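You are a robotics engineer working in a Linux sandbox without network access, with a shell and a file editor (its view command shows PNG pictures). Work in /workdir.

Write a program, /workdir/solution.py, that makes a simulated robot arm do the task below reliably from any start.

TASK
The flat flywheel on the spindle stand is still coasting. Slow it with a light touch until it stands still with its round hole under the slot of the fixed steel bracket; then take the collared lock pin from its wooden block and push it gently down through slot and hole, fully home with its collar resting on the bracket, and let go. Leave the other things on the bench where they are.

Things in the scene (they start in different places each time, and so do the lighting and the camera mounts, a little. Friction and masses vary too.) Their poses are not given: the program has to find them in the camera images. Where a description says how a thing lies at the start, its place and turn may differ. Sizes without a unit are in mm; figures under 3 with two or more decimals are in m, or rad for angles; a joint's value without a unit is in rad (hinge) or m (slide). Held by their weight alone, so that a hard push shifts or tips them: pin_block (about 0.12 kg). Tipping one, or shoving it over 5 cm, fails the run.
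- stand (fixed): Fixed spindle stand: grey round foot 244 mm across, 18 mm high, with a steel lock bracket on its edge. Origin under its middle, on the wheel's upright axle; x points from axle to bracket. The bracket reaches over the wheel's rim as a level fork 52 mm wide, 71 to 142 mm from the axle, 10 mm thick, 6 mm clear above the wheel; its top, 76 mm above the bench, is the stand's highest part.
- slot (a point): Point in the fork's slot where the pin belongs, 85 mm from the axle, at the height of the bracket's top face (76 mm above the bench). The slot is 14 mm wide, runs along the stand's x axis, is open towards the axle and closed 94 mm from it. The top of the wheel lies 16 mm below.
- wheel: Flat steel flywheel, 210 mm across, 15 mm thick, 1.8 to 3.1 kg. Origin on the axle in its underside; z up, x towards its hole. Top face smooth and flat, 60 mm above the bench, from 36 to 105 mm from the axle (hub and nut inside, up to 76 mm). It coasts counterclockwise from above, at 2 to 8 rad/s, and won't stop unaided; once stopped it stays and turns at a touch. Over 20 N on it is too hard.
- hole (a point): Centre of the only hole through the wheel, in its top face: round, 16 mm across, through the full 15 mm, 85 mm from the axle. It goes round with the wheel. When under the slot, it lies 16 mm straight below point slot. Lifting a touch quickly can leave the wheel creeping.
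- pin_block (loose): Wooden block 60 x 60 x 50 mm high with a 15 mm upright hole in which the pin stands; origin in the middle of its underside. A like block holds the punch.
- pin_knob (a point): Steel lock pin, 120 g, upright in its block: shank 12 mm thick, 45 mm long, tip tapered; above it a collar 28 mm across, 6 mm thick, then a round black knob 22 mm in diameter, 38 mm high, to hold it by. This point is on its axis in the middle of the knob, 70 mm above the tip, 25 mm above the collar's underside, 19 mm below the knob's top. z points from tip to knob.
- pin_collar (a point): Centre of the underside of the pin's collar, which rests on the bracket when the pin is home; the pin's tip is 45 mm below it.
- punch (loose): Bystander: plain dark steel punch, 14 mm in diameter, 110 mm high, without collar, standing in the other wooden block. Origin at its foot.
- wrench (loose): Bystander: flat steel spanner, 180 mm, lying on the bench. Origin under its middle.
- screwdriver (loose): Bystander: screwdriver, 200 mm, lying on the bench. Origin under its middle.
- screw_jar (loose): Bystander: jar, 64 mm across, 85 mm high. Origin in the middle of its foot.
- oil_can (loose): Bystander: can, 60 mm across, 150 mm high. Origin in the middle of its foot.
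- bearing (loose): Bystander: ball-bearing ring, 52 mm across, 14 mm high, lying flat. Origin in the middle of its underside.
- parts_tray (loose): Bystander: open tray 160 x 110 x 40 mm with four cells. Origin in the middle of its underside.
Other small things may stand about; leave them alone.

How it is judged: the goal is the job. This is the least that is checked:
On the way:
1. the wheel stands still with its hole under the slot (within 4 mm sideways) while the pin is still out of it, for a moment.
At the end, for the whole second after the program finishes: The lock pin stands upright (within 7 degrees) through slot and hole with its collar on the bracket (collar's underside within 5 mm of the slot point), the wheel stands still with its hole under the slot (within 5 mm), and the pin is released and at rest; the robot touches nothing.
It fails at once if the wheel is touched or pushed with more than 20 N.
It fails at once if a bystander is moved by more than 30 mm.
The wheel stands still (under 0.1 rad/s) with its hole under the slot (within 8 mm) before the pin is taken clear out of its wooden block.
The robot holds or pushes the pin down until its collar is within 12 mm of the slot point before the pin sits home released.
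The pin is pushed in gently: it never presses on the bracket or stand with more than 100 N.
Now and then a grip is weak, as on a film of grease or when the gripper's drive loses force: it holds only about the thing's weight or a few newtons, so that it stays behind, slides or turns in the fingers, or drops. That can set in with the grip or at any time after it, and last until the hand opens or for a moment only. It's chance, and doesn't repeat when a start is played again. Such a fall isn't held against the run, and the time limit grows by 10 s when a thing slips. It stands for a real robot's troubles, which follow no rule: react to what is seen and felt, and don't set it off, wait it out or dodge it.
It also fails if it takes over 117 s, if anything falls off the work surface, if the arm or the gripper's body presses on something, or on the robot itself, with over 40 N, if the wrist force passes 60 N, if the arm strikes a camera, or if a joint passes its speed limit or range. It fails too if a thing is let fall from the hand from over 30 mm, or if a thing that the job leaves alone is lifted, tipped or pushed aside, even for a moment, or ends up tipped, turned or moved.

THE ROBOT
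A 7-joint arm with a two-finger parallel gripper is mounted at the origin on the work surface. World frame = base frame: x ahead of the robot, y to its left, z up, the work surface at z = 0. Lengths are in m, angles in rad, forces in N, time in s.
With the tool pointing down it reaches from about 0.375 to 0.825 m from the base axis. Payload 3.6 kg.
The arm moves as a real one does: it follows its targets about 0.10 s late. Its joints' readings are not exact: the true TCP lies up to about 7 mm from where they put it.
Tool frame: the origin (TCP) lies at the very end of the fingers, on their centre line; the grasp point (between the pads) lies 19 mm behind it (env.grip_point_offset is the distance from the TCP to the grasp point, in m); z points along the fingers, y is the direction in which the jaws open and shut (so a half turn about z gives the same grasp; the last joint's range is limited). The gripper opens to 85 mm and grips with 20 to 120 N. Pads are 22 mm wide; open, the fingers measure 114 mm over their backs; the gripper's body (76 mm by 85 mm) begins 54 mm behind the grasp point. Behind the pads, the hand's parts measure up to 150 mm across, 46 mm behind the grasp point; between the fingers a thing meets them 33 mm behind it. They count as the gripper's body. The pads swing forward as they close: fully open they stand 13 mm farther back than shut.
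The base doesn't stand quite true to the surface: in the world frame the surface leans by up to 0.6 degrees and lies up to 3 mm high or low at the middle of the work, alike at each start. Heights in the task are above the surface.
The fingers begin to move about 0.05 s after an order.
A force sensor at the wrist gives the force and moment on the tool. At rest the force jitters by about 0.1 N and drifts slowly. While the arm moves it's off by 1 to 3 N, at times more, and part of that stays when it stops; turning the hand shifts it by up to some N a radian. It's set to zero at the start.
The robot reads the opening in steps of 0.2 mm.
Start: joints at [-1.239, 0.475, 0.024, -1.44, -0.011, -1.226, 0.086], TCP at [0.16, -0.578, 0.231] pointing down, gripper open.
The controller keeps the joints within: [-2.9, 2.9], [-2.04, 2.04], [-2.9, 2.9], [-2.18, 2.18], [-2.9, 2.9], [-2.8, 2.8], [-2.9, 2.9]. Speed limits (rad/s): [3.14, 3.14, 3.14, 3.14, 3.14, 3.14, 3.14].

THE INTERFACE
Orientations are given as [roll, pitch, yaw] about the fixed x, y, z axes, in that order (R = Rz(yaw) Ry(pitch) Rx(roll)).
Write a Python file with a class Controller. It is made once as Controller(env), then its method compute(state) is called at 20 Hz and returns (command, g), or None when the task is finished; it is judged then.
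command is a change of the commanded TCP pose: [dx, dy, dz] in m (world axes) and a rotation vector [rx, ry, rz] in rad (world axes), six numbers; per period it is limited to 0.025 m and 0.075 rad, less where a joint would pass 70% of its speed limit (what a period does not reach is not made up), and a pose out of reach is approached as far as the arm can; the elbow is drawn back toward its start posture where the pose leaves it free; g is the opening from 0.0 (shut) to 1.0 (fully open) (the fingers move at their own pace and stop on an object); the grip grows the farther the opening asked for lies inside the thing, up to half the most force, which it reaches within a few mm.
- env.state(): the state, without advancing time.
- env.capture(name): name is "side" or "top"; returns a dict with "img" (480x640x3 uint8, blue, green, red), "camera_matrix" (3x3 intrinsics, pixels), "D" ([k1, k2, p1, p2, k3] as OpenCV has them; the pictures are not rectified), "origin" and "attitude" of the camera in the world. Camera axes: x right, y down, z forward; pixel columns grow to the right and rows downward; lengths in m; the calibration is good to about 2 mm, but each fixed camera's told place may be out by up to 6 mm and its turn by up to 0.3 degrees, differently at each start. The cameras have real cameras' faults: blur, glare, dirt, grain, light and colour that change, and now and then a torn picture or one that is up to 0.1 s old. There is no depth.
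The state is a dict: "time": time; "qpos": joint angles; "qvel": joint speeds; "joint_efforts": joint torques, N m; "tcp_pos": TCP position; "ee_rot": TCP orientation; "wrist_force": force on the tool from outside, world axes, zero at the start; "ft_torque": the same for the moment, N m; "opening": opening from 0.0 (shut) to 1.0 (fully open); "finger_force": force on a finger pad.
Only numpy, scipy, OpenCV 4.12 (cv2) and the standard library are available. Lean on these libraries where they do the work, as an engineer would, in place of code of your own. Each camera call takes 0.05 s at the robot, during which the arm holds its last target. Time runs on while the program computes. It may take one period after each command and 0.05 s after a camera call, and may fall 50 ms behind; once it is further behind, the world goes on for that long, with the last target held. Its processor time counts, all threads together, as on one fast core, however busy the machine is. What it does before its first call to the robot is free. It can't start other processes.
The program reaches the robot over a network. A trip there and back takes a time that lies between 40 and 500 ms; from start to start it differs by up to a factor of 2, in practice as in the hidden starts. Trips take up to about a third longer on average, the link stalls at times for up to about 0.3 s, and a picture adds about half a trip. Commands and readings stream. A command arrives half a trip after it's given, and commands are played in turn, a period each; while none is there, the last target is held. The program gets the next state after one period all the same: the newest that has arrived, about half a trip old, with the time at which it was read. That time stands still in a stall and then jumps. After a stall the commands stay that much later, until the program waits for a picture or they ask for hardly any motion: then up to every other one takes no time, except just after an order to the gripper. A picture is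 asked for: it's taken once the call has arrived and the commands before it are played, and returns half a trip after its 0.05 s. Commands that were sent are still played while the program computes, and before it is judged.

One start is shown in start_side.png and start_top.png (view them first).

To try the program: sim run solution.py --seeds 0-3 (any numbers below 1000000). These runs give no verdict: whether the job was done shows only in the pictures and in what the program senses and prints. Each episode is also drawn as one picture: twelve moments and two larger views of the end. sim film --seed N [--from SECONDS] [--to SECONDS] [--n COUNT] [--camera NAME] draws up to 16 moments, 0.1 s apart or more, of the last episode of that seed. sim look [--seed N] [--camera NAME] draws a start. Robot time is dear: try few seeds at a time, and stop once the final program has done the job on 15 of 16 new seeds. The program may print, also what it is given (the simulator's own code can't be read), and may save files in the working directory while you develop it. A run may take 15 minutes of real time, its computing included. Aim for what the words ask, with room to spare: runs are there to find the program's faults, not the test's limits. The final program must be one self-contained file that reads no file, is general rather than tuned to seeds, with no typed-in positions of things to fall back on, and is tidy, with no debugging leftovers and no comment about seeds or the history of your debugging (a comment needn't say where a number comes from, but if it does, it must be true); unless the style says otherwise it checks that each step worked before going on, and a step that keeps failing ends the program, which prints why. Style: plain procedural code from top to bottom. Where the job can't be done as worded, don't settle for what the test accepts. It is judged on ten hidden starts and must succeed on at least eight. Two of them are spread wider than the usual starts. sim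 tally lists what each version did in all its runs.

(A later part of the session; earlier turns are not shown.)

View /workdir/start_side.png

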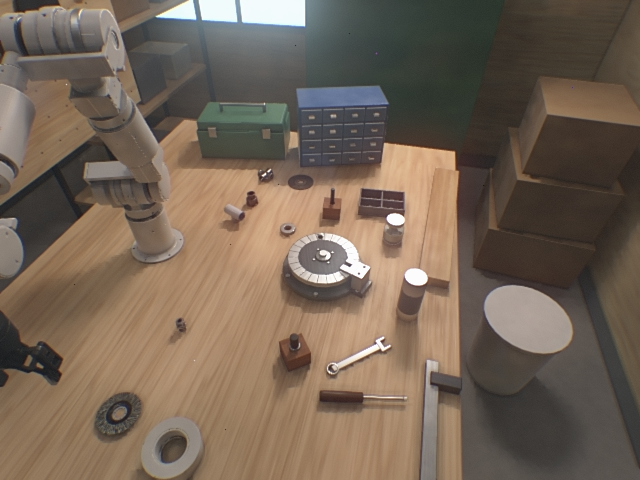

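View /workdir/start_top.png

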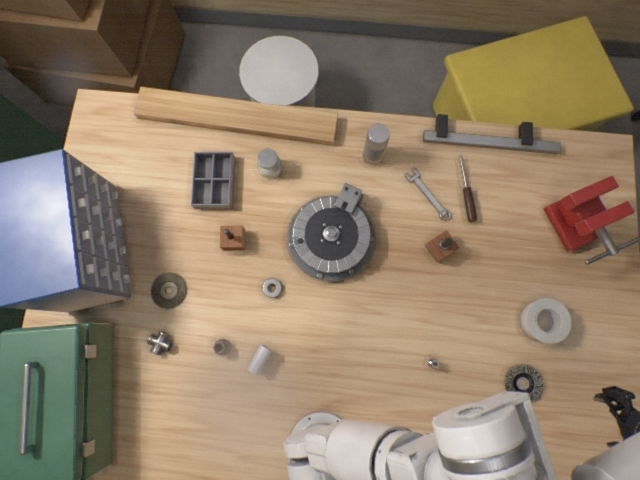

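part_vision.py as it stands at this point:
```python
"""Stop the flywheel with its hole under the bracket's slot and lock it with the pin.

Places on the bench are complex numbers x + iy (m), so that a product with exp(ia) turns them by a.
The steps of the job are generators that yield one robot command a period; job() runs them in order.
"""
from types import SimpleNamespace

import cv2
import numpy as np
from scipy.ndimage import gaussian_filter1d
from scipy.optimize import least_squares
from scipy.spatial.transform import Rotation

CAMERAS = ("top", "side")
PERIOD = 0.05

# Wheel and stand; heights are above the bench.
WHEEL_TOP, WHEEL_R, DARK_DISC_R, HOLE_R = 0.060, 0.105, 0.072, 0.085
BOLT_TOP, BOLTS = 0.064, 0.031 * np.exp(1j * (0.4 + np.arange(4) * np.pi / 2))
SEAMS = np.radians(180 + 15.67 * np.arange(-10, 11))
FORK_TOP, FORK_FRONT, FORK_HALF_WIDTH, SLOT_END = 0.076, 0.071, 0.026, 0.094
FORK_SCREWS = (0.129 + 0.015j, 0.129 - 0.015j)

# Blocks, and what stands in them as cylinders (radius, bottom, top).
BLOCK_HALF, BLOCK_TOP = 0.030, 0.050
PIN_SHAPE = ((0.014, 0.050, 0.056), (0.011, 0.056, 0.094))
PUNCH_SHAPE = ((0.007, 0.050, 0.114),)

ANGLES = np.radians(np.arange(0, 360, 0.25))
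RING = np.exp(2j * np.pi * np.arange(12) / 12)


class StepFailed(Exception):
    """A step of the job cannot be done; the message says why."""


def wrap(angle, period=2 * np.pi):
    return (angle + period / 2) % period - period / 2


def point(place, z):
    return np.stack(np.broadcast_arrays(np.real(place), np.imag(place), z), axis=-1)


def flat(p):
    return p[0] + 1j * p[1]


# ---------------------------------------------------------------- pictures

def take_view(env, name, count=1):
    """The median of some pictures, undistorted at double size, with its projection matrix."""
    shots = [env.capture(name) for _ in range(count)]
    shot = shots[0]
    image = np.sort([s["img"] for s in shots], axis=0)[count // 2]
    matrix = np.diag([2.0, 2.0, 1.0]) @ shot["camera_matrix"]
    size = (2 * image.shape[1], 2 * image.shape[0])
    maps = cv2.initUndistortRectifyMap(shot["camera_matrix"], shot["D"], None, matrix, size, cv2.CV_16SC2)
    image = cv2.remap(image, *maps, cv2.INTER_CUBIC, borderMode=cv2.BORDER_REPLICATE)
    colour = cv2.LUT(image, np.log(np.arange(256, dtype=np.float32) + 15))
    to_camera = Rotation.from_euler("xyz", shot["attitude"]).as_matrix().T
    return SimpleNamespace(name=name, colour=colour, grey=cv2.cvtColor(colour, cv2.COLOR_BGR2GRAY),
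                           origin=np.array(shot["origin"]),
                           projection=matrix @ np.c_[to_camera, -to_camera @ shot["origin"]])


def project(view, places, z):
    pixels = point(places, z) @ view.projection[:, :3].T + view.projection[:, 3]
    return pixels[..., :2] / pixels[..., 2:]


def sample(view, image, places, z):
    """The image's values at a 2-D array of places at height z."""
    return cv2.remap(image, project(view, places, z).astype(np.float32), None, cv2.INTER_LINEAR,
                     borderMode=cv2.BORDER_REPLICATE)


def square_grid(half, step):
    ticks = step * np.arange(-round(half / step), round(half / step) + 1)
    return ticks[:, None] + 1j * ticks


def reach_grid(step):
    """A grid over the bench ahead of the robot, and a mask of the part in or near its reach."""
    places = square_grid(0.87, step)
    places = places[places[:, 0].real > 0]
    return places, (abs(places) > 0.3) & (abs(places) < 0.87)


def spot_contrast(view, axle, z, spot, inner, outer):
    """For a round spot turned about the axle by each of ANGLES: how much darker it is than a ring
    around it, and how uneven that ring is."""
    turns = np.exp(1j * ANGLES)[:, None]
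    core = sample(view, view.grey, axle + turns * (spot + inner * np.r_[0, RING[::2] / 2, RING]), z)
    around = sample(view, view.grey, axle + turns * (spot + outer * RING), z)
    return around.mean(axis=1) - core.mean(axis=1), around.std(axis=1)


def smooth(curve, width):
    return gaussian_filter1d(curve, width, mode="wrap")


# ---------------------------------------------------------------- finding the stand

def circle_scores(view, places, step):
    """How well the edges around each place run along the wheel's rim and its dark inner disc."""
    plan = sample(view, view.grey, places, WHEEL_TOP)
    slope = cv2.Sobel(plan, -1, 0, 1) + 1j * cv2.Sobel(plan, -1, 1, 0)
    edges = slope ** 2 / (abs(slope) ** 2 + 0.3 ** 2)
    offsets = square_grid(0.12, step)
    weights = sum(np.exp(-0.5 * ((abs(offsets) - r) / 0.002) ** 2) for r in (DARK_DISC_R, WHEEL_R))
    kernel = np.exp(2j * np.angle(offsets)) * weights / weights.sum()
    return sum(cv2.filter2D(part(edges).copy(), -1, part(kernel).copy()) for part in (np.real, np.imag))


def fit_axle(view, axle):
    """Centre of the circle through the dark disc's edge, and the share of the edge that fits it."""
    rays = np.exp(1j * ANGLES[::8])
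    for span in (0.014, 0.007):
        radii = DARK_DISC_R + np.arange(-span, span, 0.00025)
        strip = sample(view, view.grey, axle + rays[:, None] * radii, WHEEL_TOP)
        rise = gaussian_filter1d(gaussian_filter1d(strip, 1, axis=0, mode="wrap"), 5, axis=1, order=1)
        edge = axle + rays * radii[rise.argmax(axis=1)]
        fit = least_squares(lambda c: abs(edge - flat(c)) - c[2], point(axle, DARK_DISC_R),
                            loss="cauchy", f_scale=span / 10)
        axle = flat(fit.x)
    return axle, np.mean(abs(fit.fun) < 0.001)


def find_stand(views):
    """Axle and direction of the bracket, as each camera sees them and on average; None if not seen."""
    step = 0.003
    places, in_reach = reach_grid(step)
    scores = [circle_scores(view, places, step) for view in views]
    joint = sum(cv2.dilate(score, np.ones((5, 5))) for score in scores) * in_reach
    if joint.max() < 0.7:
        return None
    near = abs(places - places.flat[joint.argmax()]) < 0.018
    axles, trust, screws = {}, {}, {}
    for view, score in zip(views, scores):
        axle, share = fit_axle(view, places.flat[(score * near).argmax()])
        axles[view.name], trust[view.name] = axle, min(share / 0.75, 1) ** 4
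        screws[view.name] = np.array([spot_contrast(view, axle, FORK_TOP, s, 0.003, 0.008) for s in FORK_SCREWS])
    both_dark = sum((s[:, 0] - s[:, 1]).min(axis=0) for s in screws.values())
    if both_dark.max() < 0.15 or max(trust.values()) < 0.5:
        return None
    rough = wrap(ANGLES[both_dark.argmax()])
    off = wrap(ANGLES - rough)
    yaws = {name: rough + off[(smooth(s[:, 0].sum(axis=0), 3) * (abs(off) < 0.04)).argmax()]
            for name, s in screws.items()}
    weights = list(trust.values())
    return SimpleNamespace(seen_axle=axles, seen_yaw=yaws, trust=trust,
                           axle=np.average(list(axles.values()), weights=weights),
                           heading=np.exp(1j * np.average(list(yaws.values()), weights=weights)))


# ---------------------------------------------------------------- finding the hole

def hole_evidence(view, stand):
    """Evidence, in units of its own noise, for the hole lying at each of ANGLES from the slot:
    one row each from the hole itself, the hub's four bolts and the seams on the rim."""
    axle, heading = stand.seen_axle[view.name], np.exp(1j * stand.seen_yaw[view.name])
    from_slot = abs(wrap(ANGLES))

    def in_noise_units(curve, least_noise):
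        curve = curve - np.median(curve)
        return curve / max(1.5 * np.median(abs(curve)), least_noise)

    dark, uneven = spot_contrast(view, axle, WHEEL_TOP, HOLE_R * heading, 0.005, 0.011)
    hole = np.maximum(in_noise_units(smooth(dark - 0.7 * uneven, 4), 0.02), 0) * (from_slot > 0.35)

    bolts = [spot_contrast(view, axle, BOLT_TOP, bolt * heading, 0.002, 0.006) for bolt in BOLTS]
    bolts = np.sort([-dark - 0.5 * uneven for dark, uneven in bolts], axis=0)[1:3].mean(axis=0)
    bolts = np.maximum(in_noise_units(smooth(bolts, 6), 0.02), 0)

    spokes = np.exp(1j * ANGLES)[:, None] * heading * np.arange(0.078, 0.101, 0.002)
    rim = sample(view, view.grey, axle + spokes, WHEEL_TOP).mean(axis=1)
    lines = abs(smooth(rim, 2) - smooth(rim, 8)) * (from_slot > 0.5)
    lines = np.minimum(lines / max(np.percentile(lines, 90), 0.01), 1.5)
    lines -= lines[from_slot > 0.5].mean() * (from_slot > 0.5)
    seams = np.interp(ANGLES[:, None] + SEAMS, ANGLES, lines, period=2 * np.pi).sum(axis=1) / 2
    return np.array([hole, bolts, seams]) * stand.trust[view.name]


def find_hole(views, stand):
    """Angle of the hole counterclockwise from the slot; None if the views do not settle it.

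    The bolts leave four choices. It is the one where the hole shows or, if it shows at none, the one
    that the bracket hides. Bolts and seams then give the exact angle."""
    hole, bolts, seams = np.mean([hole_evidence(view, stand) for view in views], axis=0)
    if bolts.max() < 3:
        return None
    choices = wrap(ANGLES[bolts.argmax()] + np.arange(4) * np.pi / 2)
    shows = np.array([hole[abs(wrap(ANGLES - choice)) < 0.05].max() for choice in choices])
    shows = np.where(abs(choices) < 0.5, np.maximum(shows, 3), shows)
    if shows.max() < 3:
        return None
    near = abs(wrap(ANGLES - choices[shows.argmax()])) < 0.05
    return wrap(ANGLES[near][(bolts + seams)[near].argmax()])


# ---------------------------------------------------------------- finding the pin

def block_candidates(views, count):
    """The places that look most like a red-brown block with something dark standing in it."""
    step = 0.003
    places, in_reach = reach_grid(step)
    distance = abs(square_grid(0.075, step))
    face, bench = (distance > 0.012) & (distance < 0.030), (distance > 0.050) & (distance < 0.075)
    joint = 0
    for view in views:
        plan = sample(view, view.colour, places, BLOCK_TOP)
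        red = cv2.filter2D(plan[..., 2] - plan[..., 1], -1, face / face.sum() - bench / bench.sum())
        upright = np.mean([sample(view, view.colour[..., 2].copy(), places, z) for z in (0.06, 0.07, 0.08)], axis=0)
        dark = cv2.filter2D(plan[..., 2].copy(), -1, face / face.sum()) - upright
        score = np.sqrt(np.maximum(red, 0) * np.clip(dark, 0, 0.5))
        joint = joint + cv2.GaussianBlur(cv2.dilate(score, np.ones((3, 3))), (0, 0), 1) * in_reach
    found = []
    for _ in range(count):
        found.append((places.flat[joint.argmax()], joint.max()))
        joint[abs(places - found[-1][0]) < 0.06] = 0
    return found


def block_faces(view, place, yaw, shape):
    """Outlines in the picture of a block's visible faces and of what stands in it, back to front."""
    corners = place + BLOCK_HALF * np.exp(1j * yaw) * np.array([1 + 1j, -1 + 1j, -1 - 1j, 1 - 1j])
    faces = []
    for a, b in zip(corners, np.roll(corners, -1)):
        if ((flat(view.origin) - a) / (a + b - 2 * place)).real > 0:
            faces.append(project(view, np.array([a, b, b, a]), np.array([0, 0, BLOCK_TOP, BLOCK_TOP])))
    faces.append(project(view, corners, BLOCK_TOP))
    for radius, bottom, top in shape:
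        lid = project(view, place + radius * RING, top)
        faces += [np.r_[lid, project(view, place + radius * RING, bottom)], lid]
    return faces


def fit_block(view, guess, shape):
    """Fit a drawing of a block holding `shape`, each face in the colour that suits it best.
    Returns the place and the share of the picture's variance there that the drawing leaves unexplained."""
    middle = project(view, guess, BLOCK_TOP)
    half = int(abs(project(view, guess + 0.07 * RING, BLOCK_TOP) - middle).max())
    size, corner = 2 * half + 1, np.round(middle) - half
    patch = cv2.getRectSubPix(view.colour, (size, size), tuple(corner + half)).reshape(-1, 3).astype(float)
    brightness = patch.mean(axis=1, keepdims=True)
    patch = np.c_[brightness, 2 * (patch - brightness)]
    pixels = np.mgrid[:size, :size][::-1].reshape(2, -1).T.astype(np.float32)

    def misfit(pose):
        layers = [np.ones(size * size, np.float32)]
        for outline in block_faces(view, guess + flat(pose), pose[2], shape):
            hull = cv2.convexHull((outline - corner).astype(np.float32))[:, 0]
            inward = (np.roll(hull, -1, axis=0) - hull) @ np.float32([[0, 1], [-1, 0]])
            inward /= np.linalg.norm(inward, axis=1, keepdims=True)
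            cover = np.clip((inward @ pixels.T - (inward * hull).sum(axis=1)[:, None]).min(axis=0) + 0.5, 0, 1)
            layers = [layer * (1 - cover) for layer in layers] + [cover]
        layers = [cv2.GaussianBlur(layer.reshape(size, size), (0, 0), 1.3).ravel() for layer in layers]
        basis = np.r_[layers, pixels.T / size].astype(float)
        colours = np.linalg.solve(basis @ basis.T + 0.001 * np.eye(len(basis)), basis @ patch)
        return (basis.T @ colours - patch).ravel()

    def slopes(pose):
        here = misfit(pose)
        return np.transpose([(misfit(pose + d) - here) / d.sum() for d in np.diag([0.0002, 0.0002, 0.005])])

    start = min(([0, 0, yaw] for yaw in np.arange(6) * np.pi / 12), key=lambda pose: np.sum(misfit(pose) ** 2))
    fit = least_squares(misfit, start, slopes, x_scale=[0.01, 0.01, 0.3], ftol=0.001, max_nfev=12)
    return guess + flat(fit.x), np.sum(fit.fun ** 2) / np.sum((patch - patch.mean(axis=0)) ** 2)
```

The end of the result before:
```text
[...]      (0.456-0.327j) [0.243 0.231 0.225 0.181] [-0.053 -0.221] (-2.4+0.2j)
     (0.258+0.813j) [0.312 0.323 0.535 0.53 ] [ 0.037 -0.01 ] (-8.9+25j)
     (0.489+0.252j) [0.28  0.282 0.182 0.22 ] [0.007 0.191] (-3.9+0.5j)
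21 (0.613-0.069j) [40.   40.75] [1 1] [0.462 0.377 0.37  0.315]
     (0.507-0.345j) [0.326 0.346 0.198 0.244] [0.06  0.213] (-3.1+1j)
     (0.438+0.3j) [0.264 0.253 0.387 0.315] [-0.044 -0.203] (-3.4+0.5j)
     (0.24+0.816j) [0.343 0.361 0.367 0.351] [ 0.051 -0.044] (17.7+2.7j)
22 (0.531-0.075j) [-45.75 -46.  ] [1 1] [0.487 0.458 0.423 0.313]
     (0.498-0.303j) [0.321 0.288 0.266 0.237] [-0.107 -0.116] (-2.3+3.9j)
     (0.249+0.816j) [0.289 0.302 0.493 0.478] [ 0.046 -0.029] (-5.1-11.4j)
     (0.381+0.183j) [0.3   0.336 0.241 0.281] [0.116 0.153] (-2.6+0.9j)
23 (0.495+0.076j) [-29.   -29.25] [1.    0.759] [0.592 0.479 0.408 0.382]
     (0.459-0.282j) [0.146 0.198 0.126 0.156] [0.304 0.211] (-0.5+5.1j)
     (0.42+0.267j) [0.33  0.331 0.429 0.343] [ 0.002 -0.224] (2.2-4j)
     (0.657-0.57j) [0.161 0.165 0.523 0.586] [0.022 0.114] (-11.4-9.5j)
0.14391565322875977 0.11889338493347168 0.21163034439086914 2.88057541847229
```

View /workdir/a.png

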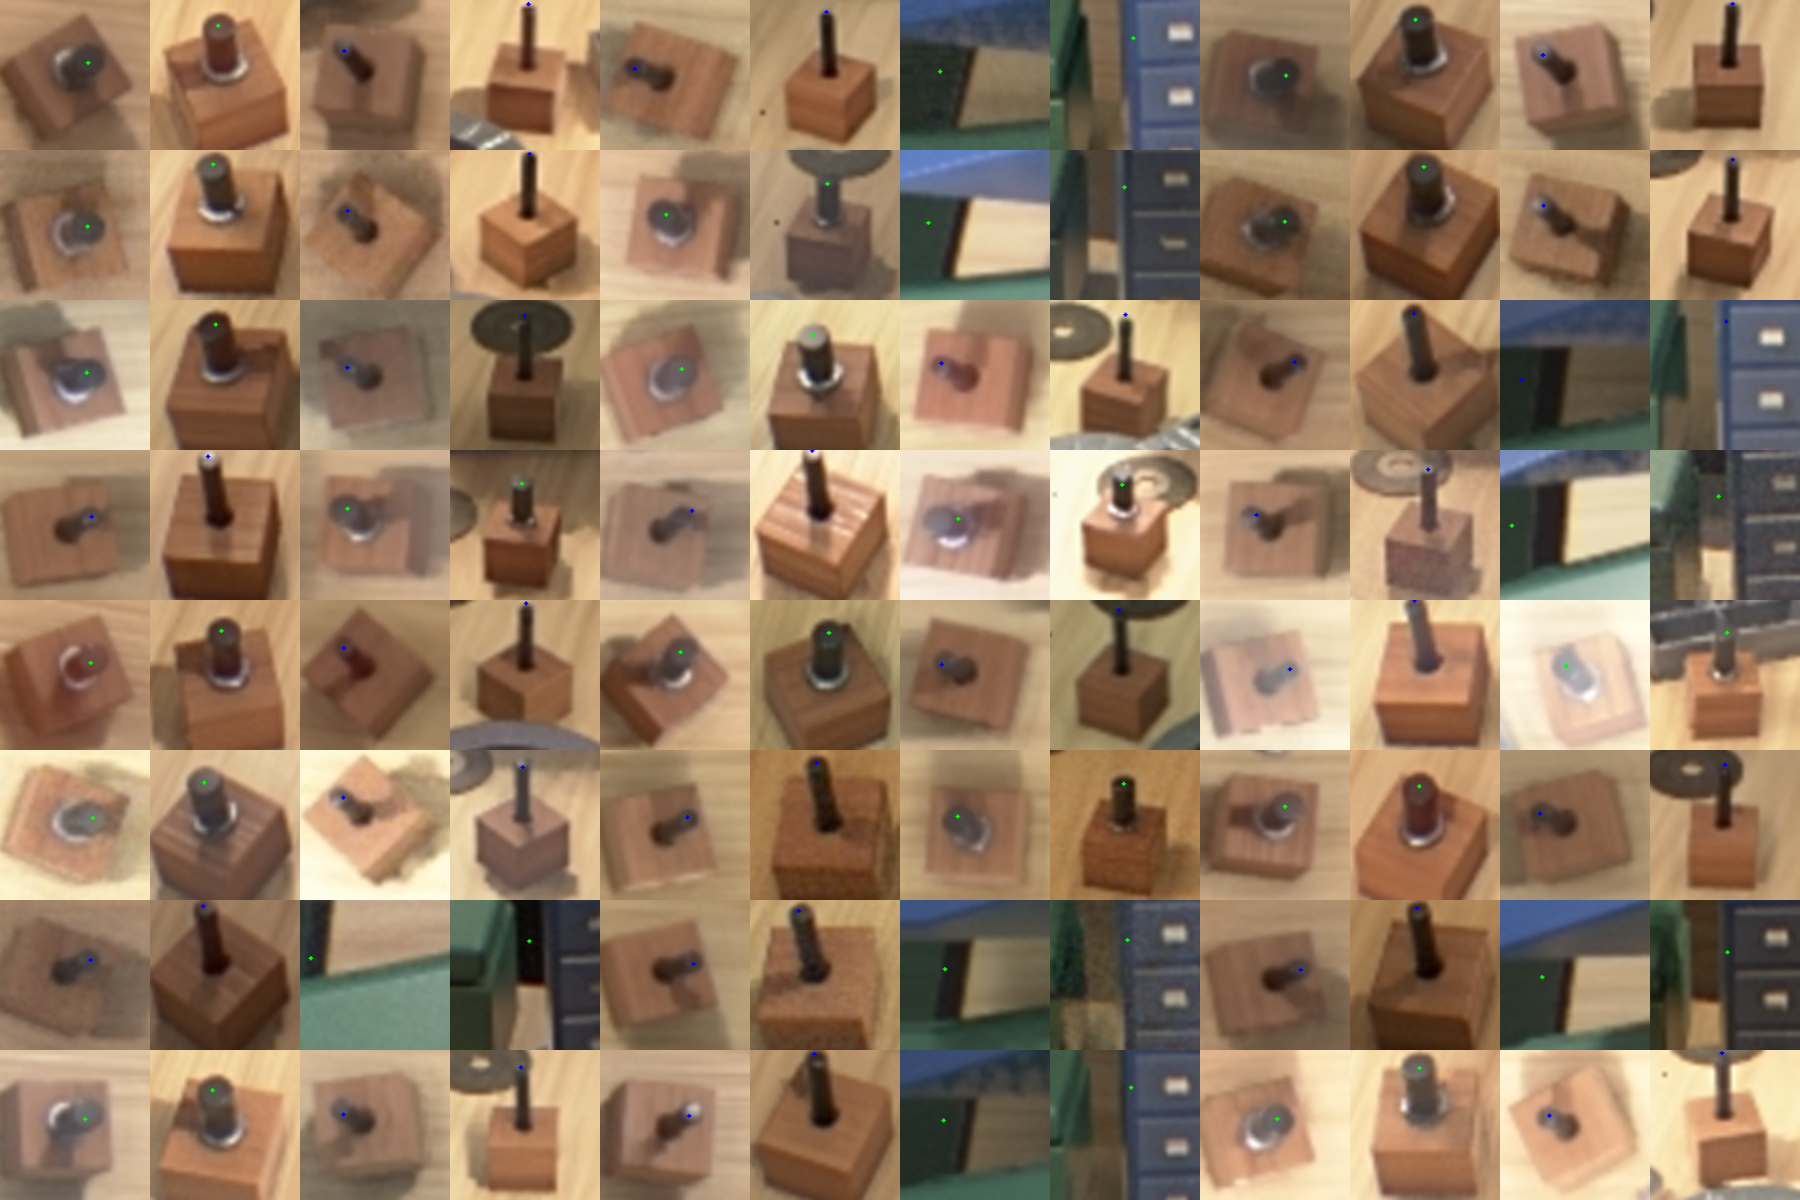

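```bash
cd /workdir; python3 - <<'E'
s=open('part_vision.py').read()
a=s.index("    distance = abs(square_grid(0.075");b=s.index("        score = np.sqrt(np.maximum(red")
s=s[:a]+'''
    def around(plan, radius):
        """For each place, the values in twelve directions at this distance, sorted."""
        shifts = np.round(radius * RING / step)
        return np.sort([np.roll(plan, (int(s.real), int(s.imag)), (0, 1)) for s in shifts], axis=0)

    joint = 0
    for view in views:
        _, green, red = cv2.split(view.colour)
        redness = cv2.GaussianBlur(sample(view, red - green, places, BLOCK_TOP), (0, 0), 1.5)
        redder = around(redness, 0.022)[4] - around(redness, 0.062)[8]
        upright = np.mean([sample(view, red, places, z) for z in (0.06, 0.07, 0.08)], axis=0)
        dark = around(sample(view, red, places, BLOCK_TOP), 0.022)[6] - upright
'''+s[b:].replace("np.maximum(red, 0)","np.maximum(redder, 0)")
s=s.replace("middle = project(view, guess, BLOCK_TOP)","middle = project(view, guess, BLOCK_TOP + 0.015)").replace("guess + 0.07 * RING, BLOCK_TOP)","guess + 0.045 * RING, BLOCK_TOP + 0.015)")
s=s.replace("astype(np.float32)\n\n    def misfit","astype(np.float32)\n    weight = np.exp(-2 * np.sum((pixels / half - 1) ** 2, axis=1))\n    patch = (patch - np.average(patch, axis=0, weights=weight ** 2)) * weight[:, None]\n\n    def misfit")
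s=s.replace("pixels.T / size].astype(float)","pixels.T / size].astype(float) * weight").replace("np.sum((patch - patch.mean(axis=0)) ** 2)","np.sum(patch ** 2)")
open('part_vision.py','w').write(s)
E
python3 tv.py
```

View /workdir/a.png

```text
0 (0.471+0.128j) [-5.5 -5.5] [1 1] [0.42  0.374 0.328 0.242]
     (0.504-0.237j) [0.21  0.338 0.173 0.362] [0.477 0.739] (-1.6-0.1j)
     (0.531+0.306j) [0.327 0.149 0.412 0.167] [-0.783 -0.906] (-2.5-0.1j)
     (0.249+0.801j) [0.333 0.436 0.247 0.227] [ 0.269 -0.088] (-3.1+7.9j)
1 (0.427+0.091j) [-9.75 -9.25] [1 1] [0.592 0.39  0.372 0.217]
     (0.363+0.342j) [0.182 0.152 0.427 0.159] [-0.177 -0.986] (-2.6+0.2j)
     (0.246+0.801j) [0.317 0.384 0.245 0.176] [ 0.194 -0.331] (9.3+13.4j)
     (0.375-0.213j) [0.204 0.366 0.105 0.245] [0.586 0.846] (-1.5-0.6j)
2 (0.453+0.008j) [28.25 29.25] [1 1] [0.524 0.451 0.341 0.265]
     (0.429-0.27j) [0.147 0.275 0.17  0.344] [0.628 0.702] (-1.3+2.3j)
     (0.51+0.333j) [0.239 0.102 0.437 0.169] [-0.852 -0.95 ] (-0.9-2.9j)
     (0.249+0.804j) [0.319 0.392 0.236 0.211] [ 0.208 -0.113] (-13+7.9j)
3 (0.486+0.05j) [-9.25 -9.  ] [1.    0.971] [0.473 0.416 0.312 0.309]
     (0.375-0.258j) [0.174 0.394 0.416 0.377] [ 0.819 -0.1  ] (-9.9+14.9j)
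     (0.501+0.267j) [0.272 0.284 0.405 0.165] [ 0.045 -0.899] (-3.4-0.9j)
     (0.132+0.747j) [0.418 0.57  0.377 0.435] [0.311 0.142] (7.2+0.1j)
4 (0.578-0.044j) [-34. -34.] [1 1] [0.368 0.365 0.307 0.266]
     (0.402+0.279j) [0.203 0.323 0.124 0.216] [0.463 0.556] (2.1-3.5j)
     (0.249+0.807j) [0.36  0.434 0.245 0.25 ] [0.188 0.02 ] (-9.2+14.1j)
     (0.471-0.294j) [0.283 0.15  0.187 0.109] [-0.64  -0.536] (-2.2+5.9j)
5 (0.584-0.061j) [-44.   -43.75] [1 1] [0.471 0.463 0.286 0.274]
     (0.504-0.327j) [0.148 0.336 0.145 0.327] [0.82  0.813] (-1.5+0.1j)
     (0.48+0.297j) [0.342 0.225 0.403 0.151] [-0.419 -0.98 ] (-2.6+0.7j)
     (0.252+0.804j) [0.267 0.367 0.24  0.279] [0.317 0.151] (9.5+2.8j)
6 (0.437-0.026j) [4.5 5. ] [1 1] [0.524 0.51  0.321 0.31 ]
     (0.36-0.318j) [0.176 0.273 0.233 0.362] [0.44  0.441] (-0.6-4.4j)
     (0.405+0.306j) [0.168 0.146 0.439 0.363] [-0.141 -0.189] (-3.6+3.5j)
     (0.246+0.807j) [0.321 0.391 0.222 0.204] [ 0.197 -0.086] (-4-1.5j)
7 (0.476+0.136j) [55.75 55.75] [1 1] [0.633 0.509 0.349 0.284]
     (0.393-0.219j) [0.118 0.333 0.153 0.437] [1.037 1.05 ] (1.3+0.1j)
     (0.453+0.333j) [0.226 0.2   0.479 0.251] [-0.124 -0.645] (-1.6-0.3j)
     (0.249+0.81j) [0.392 0.459 0.272 0.261] [ 0.158 -0.042] (2.8-9.4j)
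8 (0.518+0.057j) [41.75 42.  ] [1 1] [0.454 0.402 0.326 0.321]
     (0.462-0.306j) [0.235 0.171 0.383 0.189] [-0.316 -0.707] (-2.5+2.9j)
     (0.378+0.264j) [0.12  0.295 0.143 0.259] [0.902 0.595] (-1+2.1j)
     (0.252+0.807j) [0.374 0.427 0.112 0.083] [ 0.132 -0.296] (-13.5+15.3j)
9 (0.531+0.065j) [-52.5 -53. ] [1 1] [0.51  0.412 0.316 0.315]
     (0.453-0.282j) [0.249 0.174 0.334 0.172] [-0.36  -0.662] (-4+3.2j)
     (0.465+0.396j) [0.229 0.392 0.169 0.369] [0.539 0.782] (2.6+2j)
     (0.255+0.807j) [0.369 0.434 0.161 0.166] [0.162 0.031] (-3-1.4j)
10 (0.54+0.112j) [-13.5  -13.25] [1.    0.645] [0.491 0.439 0.418 0.277]
     (0.483-0.276j) [0.386 0.322 0.363 0.196] [-0.181 -0.617] (-0.6+3j)
     (0.372+0.336j) [0.247 0.384 0.189 0.303] [0.44  0.471] (6-3.9j)
     (0.228+0.261j) [0.436 0.515 0.367 0.554] [0.168 0.414] (-9.6+20.8j)
11 (0.53-0.008j) [-9.  -9.5] [1 1] [0.381 0.28  0.202 0.18 ]
     (0.426+0.306j) [0.241 0.206 0.446 0.187] [-0.155 -0.867] (-1+2.3j)
     (0.237+0.807j) [0.314 0.439 0.346 0.454] [0.336 0.271] (13.5-9j)
     (0.228+0.267j) [0.392 0.425 0.403 0.49 ] [0.081 0.196] (4-9.5j)
12 (0.527+0.088j) [-21.5  -20.75] [1 1] [0.547 0.463 0.327 0.326]
     (0.513-0.249j) [0.22  0.441 0.238 0.438] [0.697 0.609] (-2.6+0j)
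     (0.489+0.27j) [0.244 0.153 0.351 0.155] [-0.465 -0.819] (-0.2-0.2j)
     (0.252+0.798j) [0.233 0.342 0.111 0.118] [0.383 0.065] (-3.1-0.3j)
13 (0.553+0.149j) [-12.5 -11.5] [1 1] [0.576 0.49  0.331 0.293]
     (0.633-0.216j) [0.182 0.32  0.164 0.357] [0.565 0.78 ] (-3.4-0.4j)
     (0.396+0.267j) [0.144 0.163 0.348 0.147] [ 0.129 -0.865] (-1.9+0.5j)
     (0.252+0.81j) [0.364 0.422 0.167 0.204] [0.147 0.2  ] (-9.3+9.1j)
14 (0.61+0.048j) [-52.5  -52.75] [1 1] [0.495 0.423 0.263 0.195]
     (0.42-0.276j) [0.153 0.122 0.3   0.16 ] [-0.227 -0.627] (-0.8+5.1j)
     (0.594+0.324j) [0.098 0.239 0.21  0.282] [0.895 0.293] (-0.4-2.7j)
     (0.108+0.744j) [0.45  0.585 0.361 0.508] [0.26 0.34] (5.2-10.2j)
15 (0.499+0.001j) [34.   34.75] [1 1] [0.517 0.475 0.272 0.228]
     (0.39-0.282j) [0.15  0.374 0.148 0.28 ] [0.91  0.636] (-1.4-0.5j)
     (0.468+0.321j) [0.32  0.198 0.335 0.099] [-0.481 -1.219] (0.8-0.1j)
     (0.231+0.759j) [0.599 0.379 0.139 0.255] [-0.458  0.607] (-13.7-10j)
16 (0.519-0.074j) [-63.75 -63.75] [1 1] [0.484 0.465 0.347 0.283]
     (0.468-0.318j) [0.314 0.16  0.428 0.229] [-0.674 -0.626] (-3+6.6j)
     (0.489+0.258j) [0.109 0.269 0.192 0.281] [0.902 0.379] (1.8-1.4j)
     (0.243+0.801j) [0.378 0.439 0.307 0.222] [ 0.149 -0.326] (15.8+0.2j)
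17 (0.602+0.039j) [-46. -46.] [1 1] [0.56  0.521 0.329 0.299]
     (0.537-0.288j) [0.215 0.413 0.187 0.362] [0.652 0.663] (0.7-1.5j)
     (0.435+0.312j) [0.138 0.139 0.48  0.259] [ 0.011 -0.617] (-2.9+0.1j)
     (0.249+0.807j) [0.355 0.417 0.259 0.182] [ 0.161 -0.354] (-15.7+8.1j)
18 (0.508+0.074j) [-8.75 -8.5 ] [1 1] [0.383 0.361 0.297 0.28 ]
     (0.462-0.297j) [0.192 0.141 0.333 0.166] [-0.313 -0.692] (-4.5+4.2j)
     (0.348+0.291j) [0.164 0.458 0.167 0.311] [1.029 0.619] (0.6-1.7j)
     (0.243+0.807j) [0.282 0.433 0.35  0.352] [0.431 0.005] (-24+6j)
19 (0.622+0.033j) [-45.75 -45.75] [1 1] [0.526 0.488 0.314 0.253]
     (0.432-0.336j) [0.206 0.145 0.356 0.212] [-0.349 -0.516] (-3.8+0.7j)
     (0.552+0.315j) [0.257 0.414 0.164 0.237] [0.477 0.365] (-2.5+3.7j)
     (0.255+0.816j) [0.439 0.53  0.153 0.173] [0.188 0.122] (-14.3-3.7j)
20 (0.614-0.05j) [17.5 18. ] [1 1] [0.421 0.401 0.357 0.279]
     (0.456-0.327j) [0.211 0.126 0.392 0.21 ] [-0.519 -0.622] (-2.6+1.6j)
     (0.489+0.252j) [0.25  0.287 0.183 0.284] [0.138 0.44 ] (-2.3+2.8j)
     (0.246+0.804j) [0.361 0.432 0.203 0.26 ] [0.181 0.248] (5.6+9.3j)
21 (0.613-0.069j) [40.   40.75] [1 1] [0.48  0.392 0.341 0.249]
     (0.507-0.342j) [0.184 0.282 0.188 0.306] [0.429 0.487] (-1.4-0.7j)
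     (0.438+0.3j) [0.192 0.119 0.429 0.176] [-0.477 -0.892] (-2.3+1.3j)
     (0.24+0.81j) [0.341 0.376 0.199 0.201] [0.099 0.009] (-5.9+8j)
22 (0.531-0.075j) [-45.75 -46.  ] [1 1] [0.46  0.455 0.375 0.26 ]
     (0.495-0.3j) [0.309 0.155 0.352 0.204] [-0.69  -0.547] (-2.1+3.8j)
     (0.381+0.183j) [0.154 0.39  0.138 0.27 ] [0.927 0.67 ] (-0.7-1.1j)
     (0.246+0.81j) [0.373 0.412 0.276 0.273] [ 0.1   -0.014] (-0.4+3.1j)
23 (0.495+0.076j) [-29.   -29.25] [1.    0.759] [0.603 0.365 0.345 0.238]
     (0.456-0.273j) [0.138 0.327 0.152 0.257] [0.865 0.524] (-0.4+4.2j)
     (0.42+0.273j) [0.19  0.17  0.389 0.144] [-0.111 -0.994] (0.3-3.3j)
     (0.249+0.804j) [0.399 0.466 0.428 0.367] [ 0.155 -0.153] (-0.8+5.2j)
0.147230863571167 0.11597871780395508 0.25683045387268066 0.8333027362823486
```

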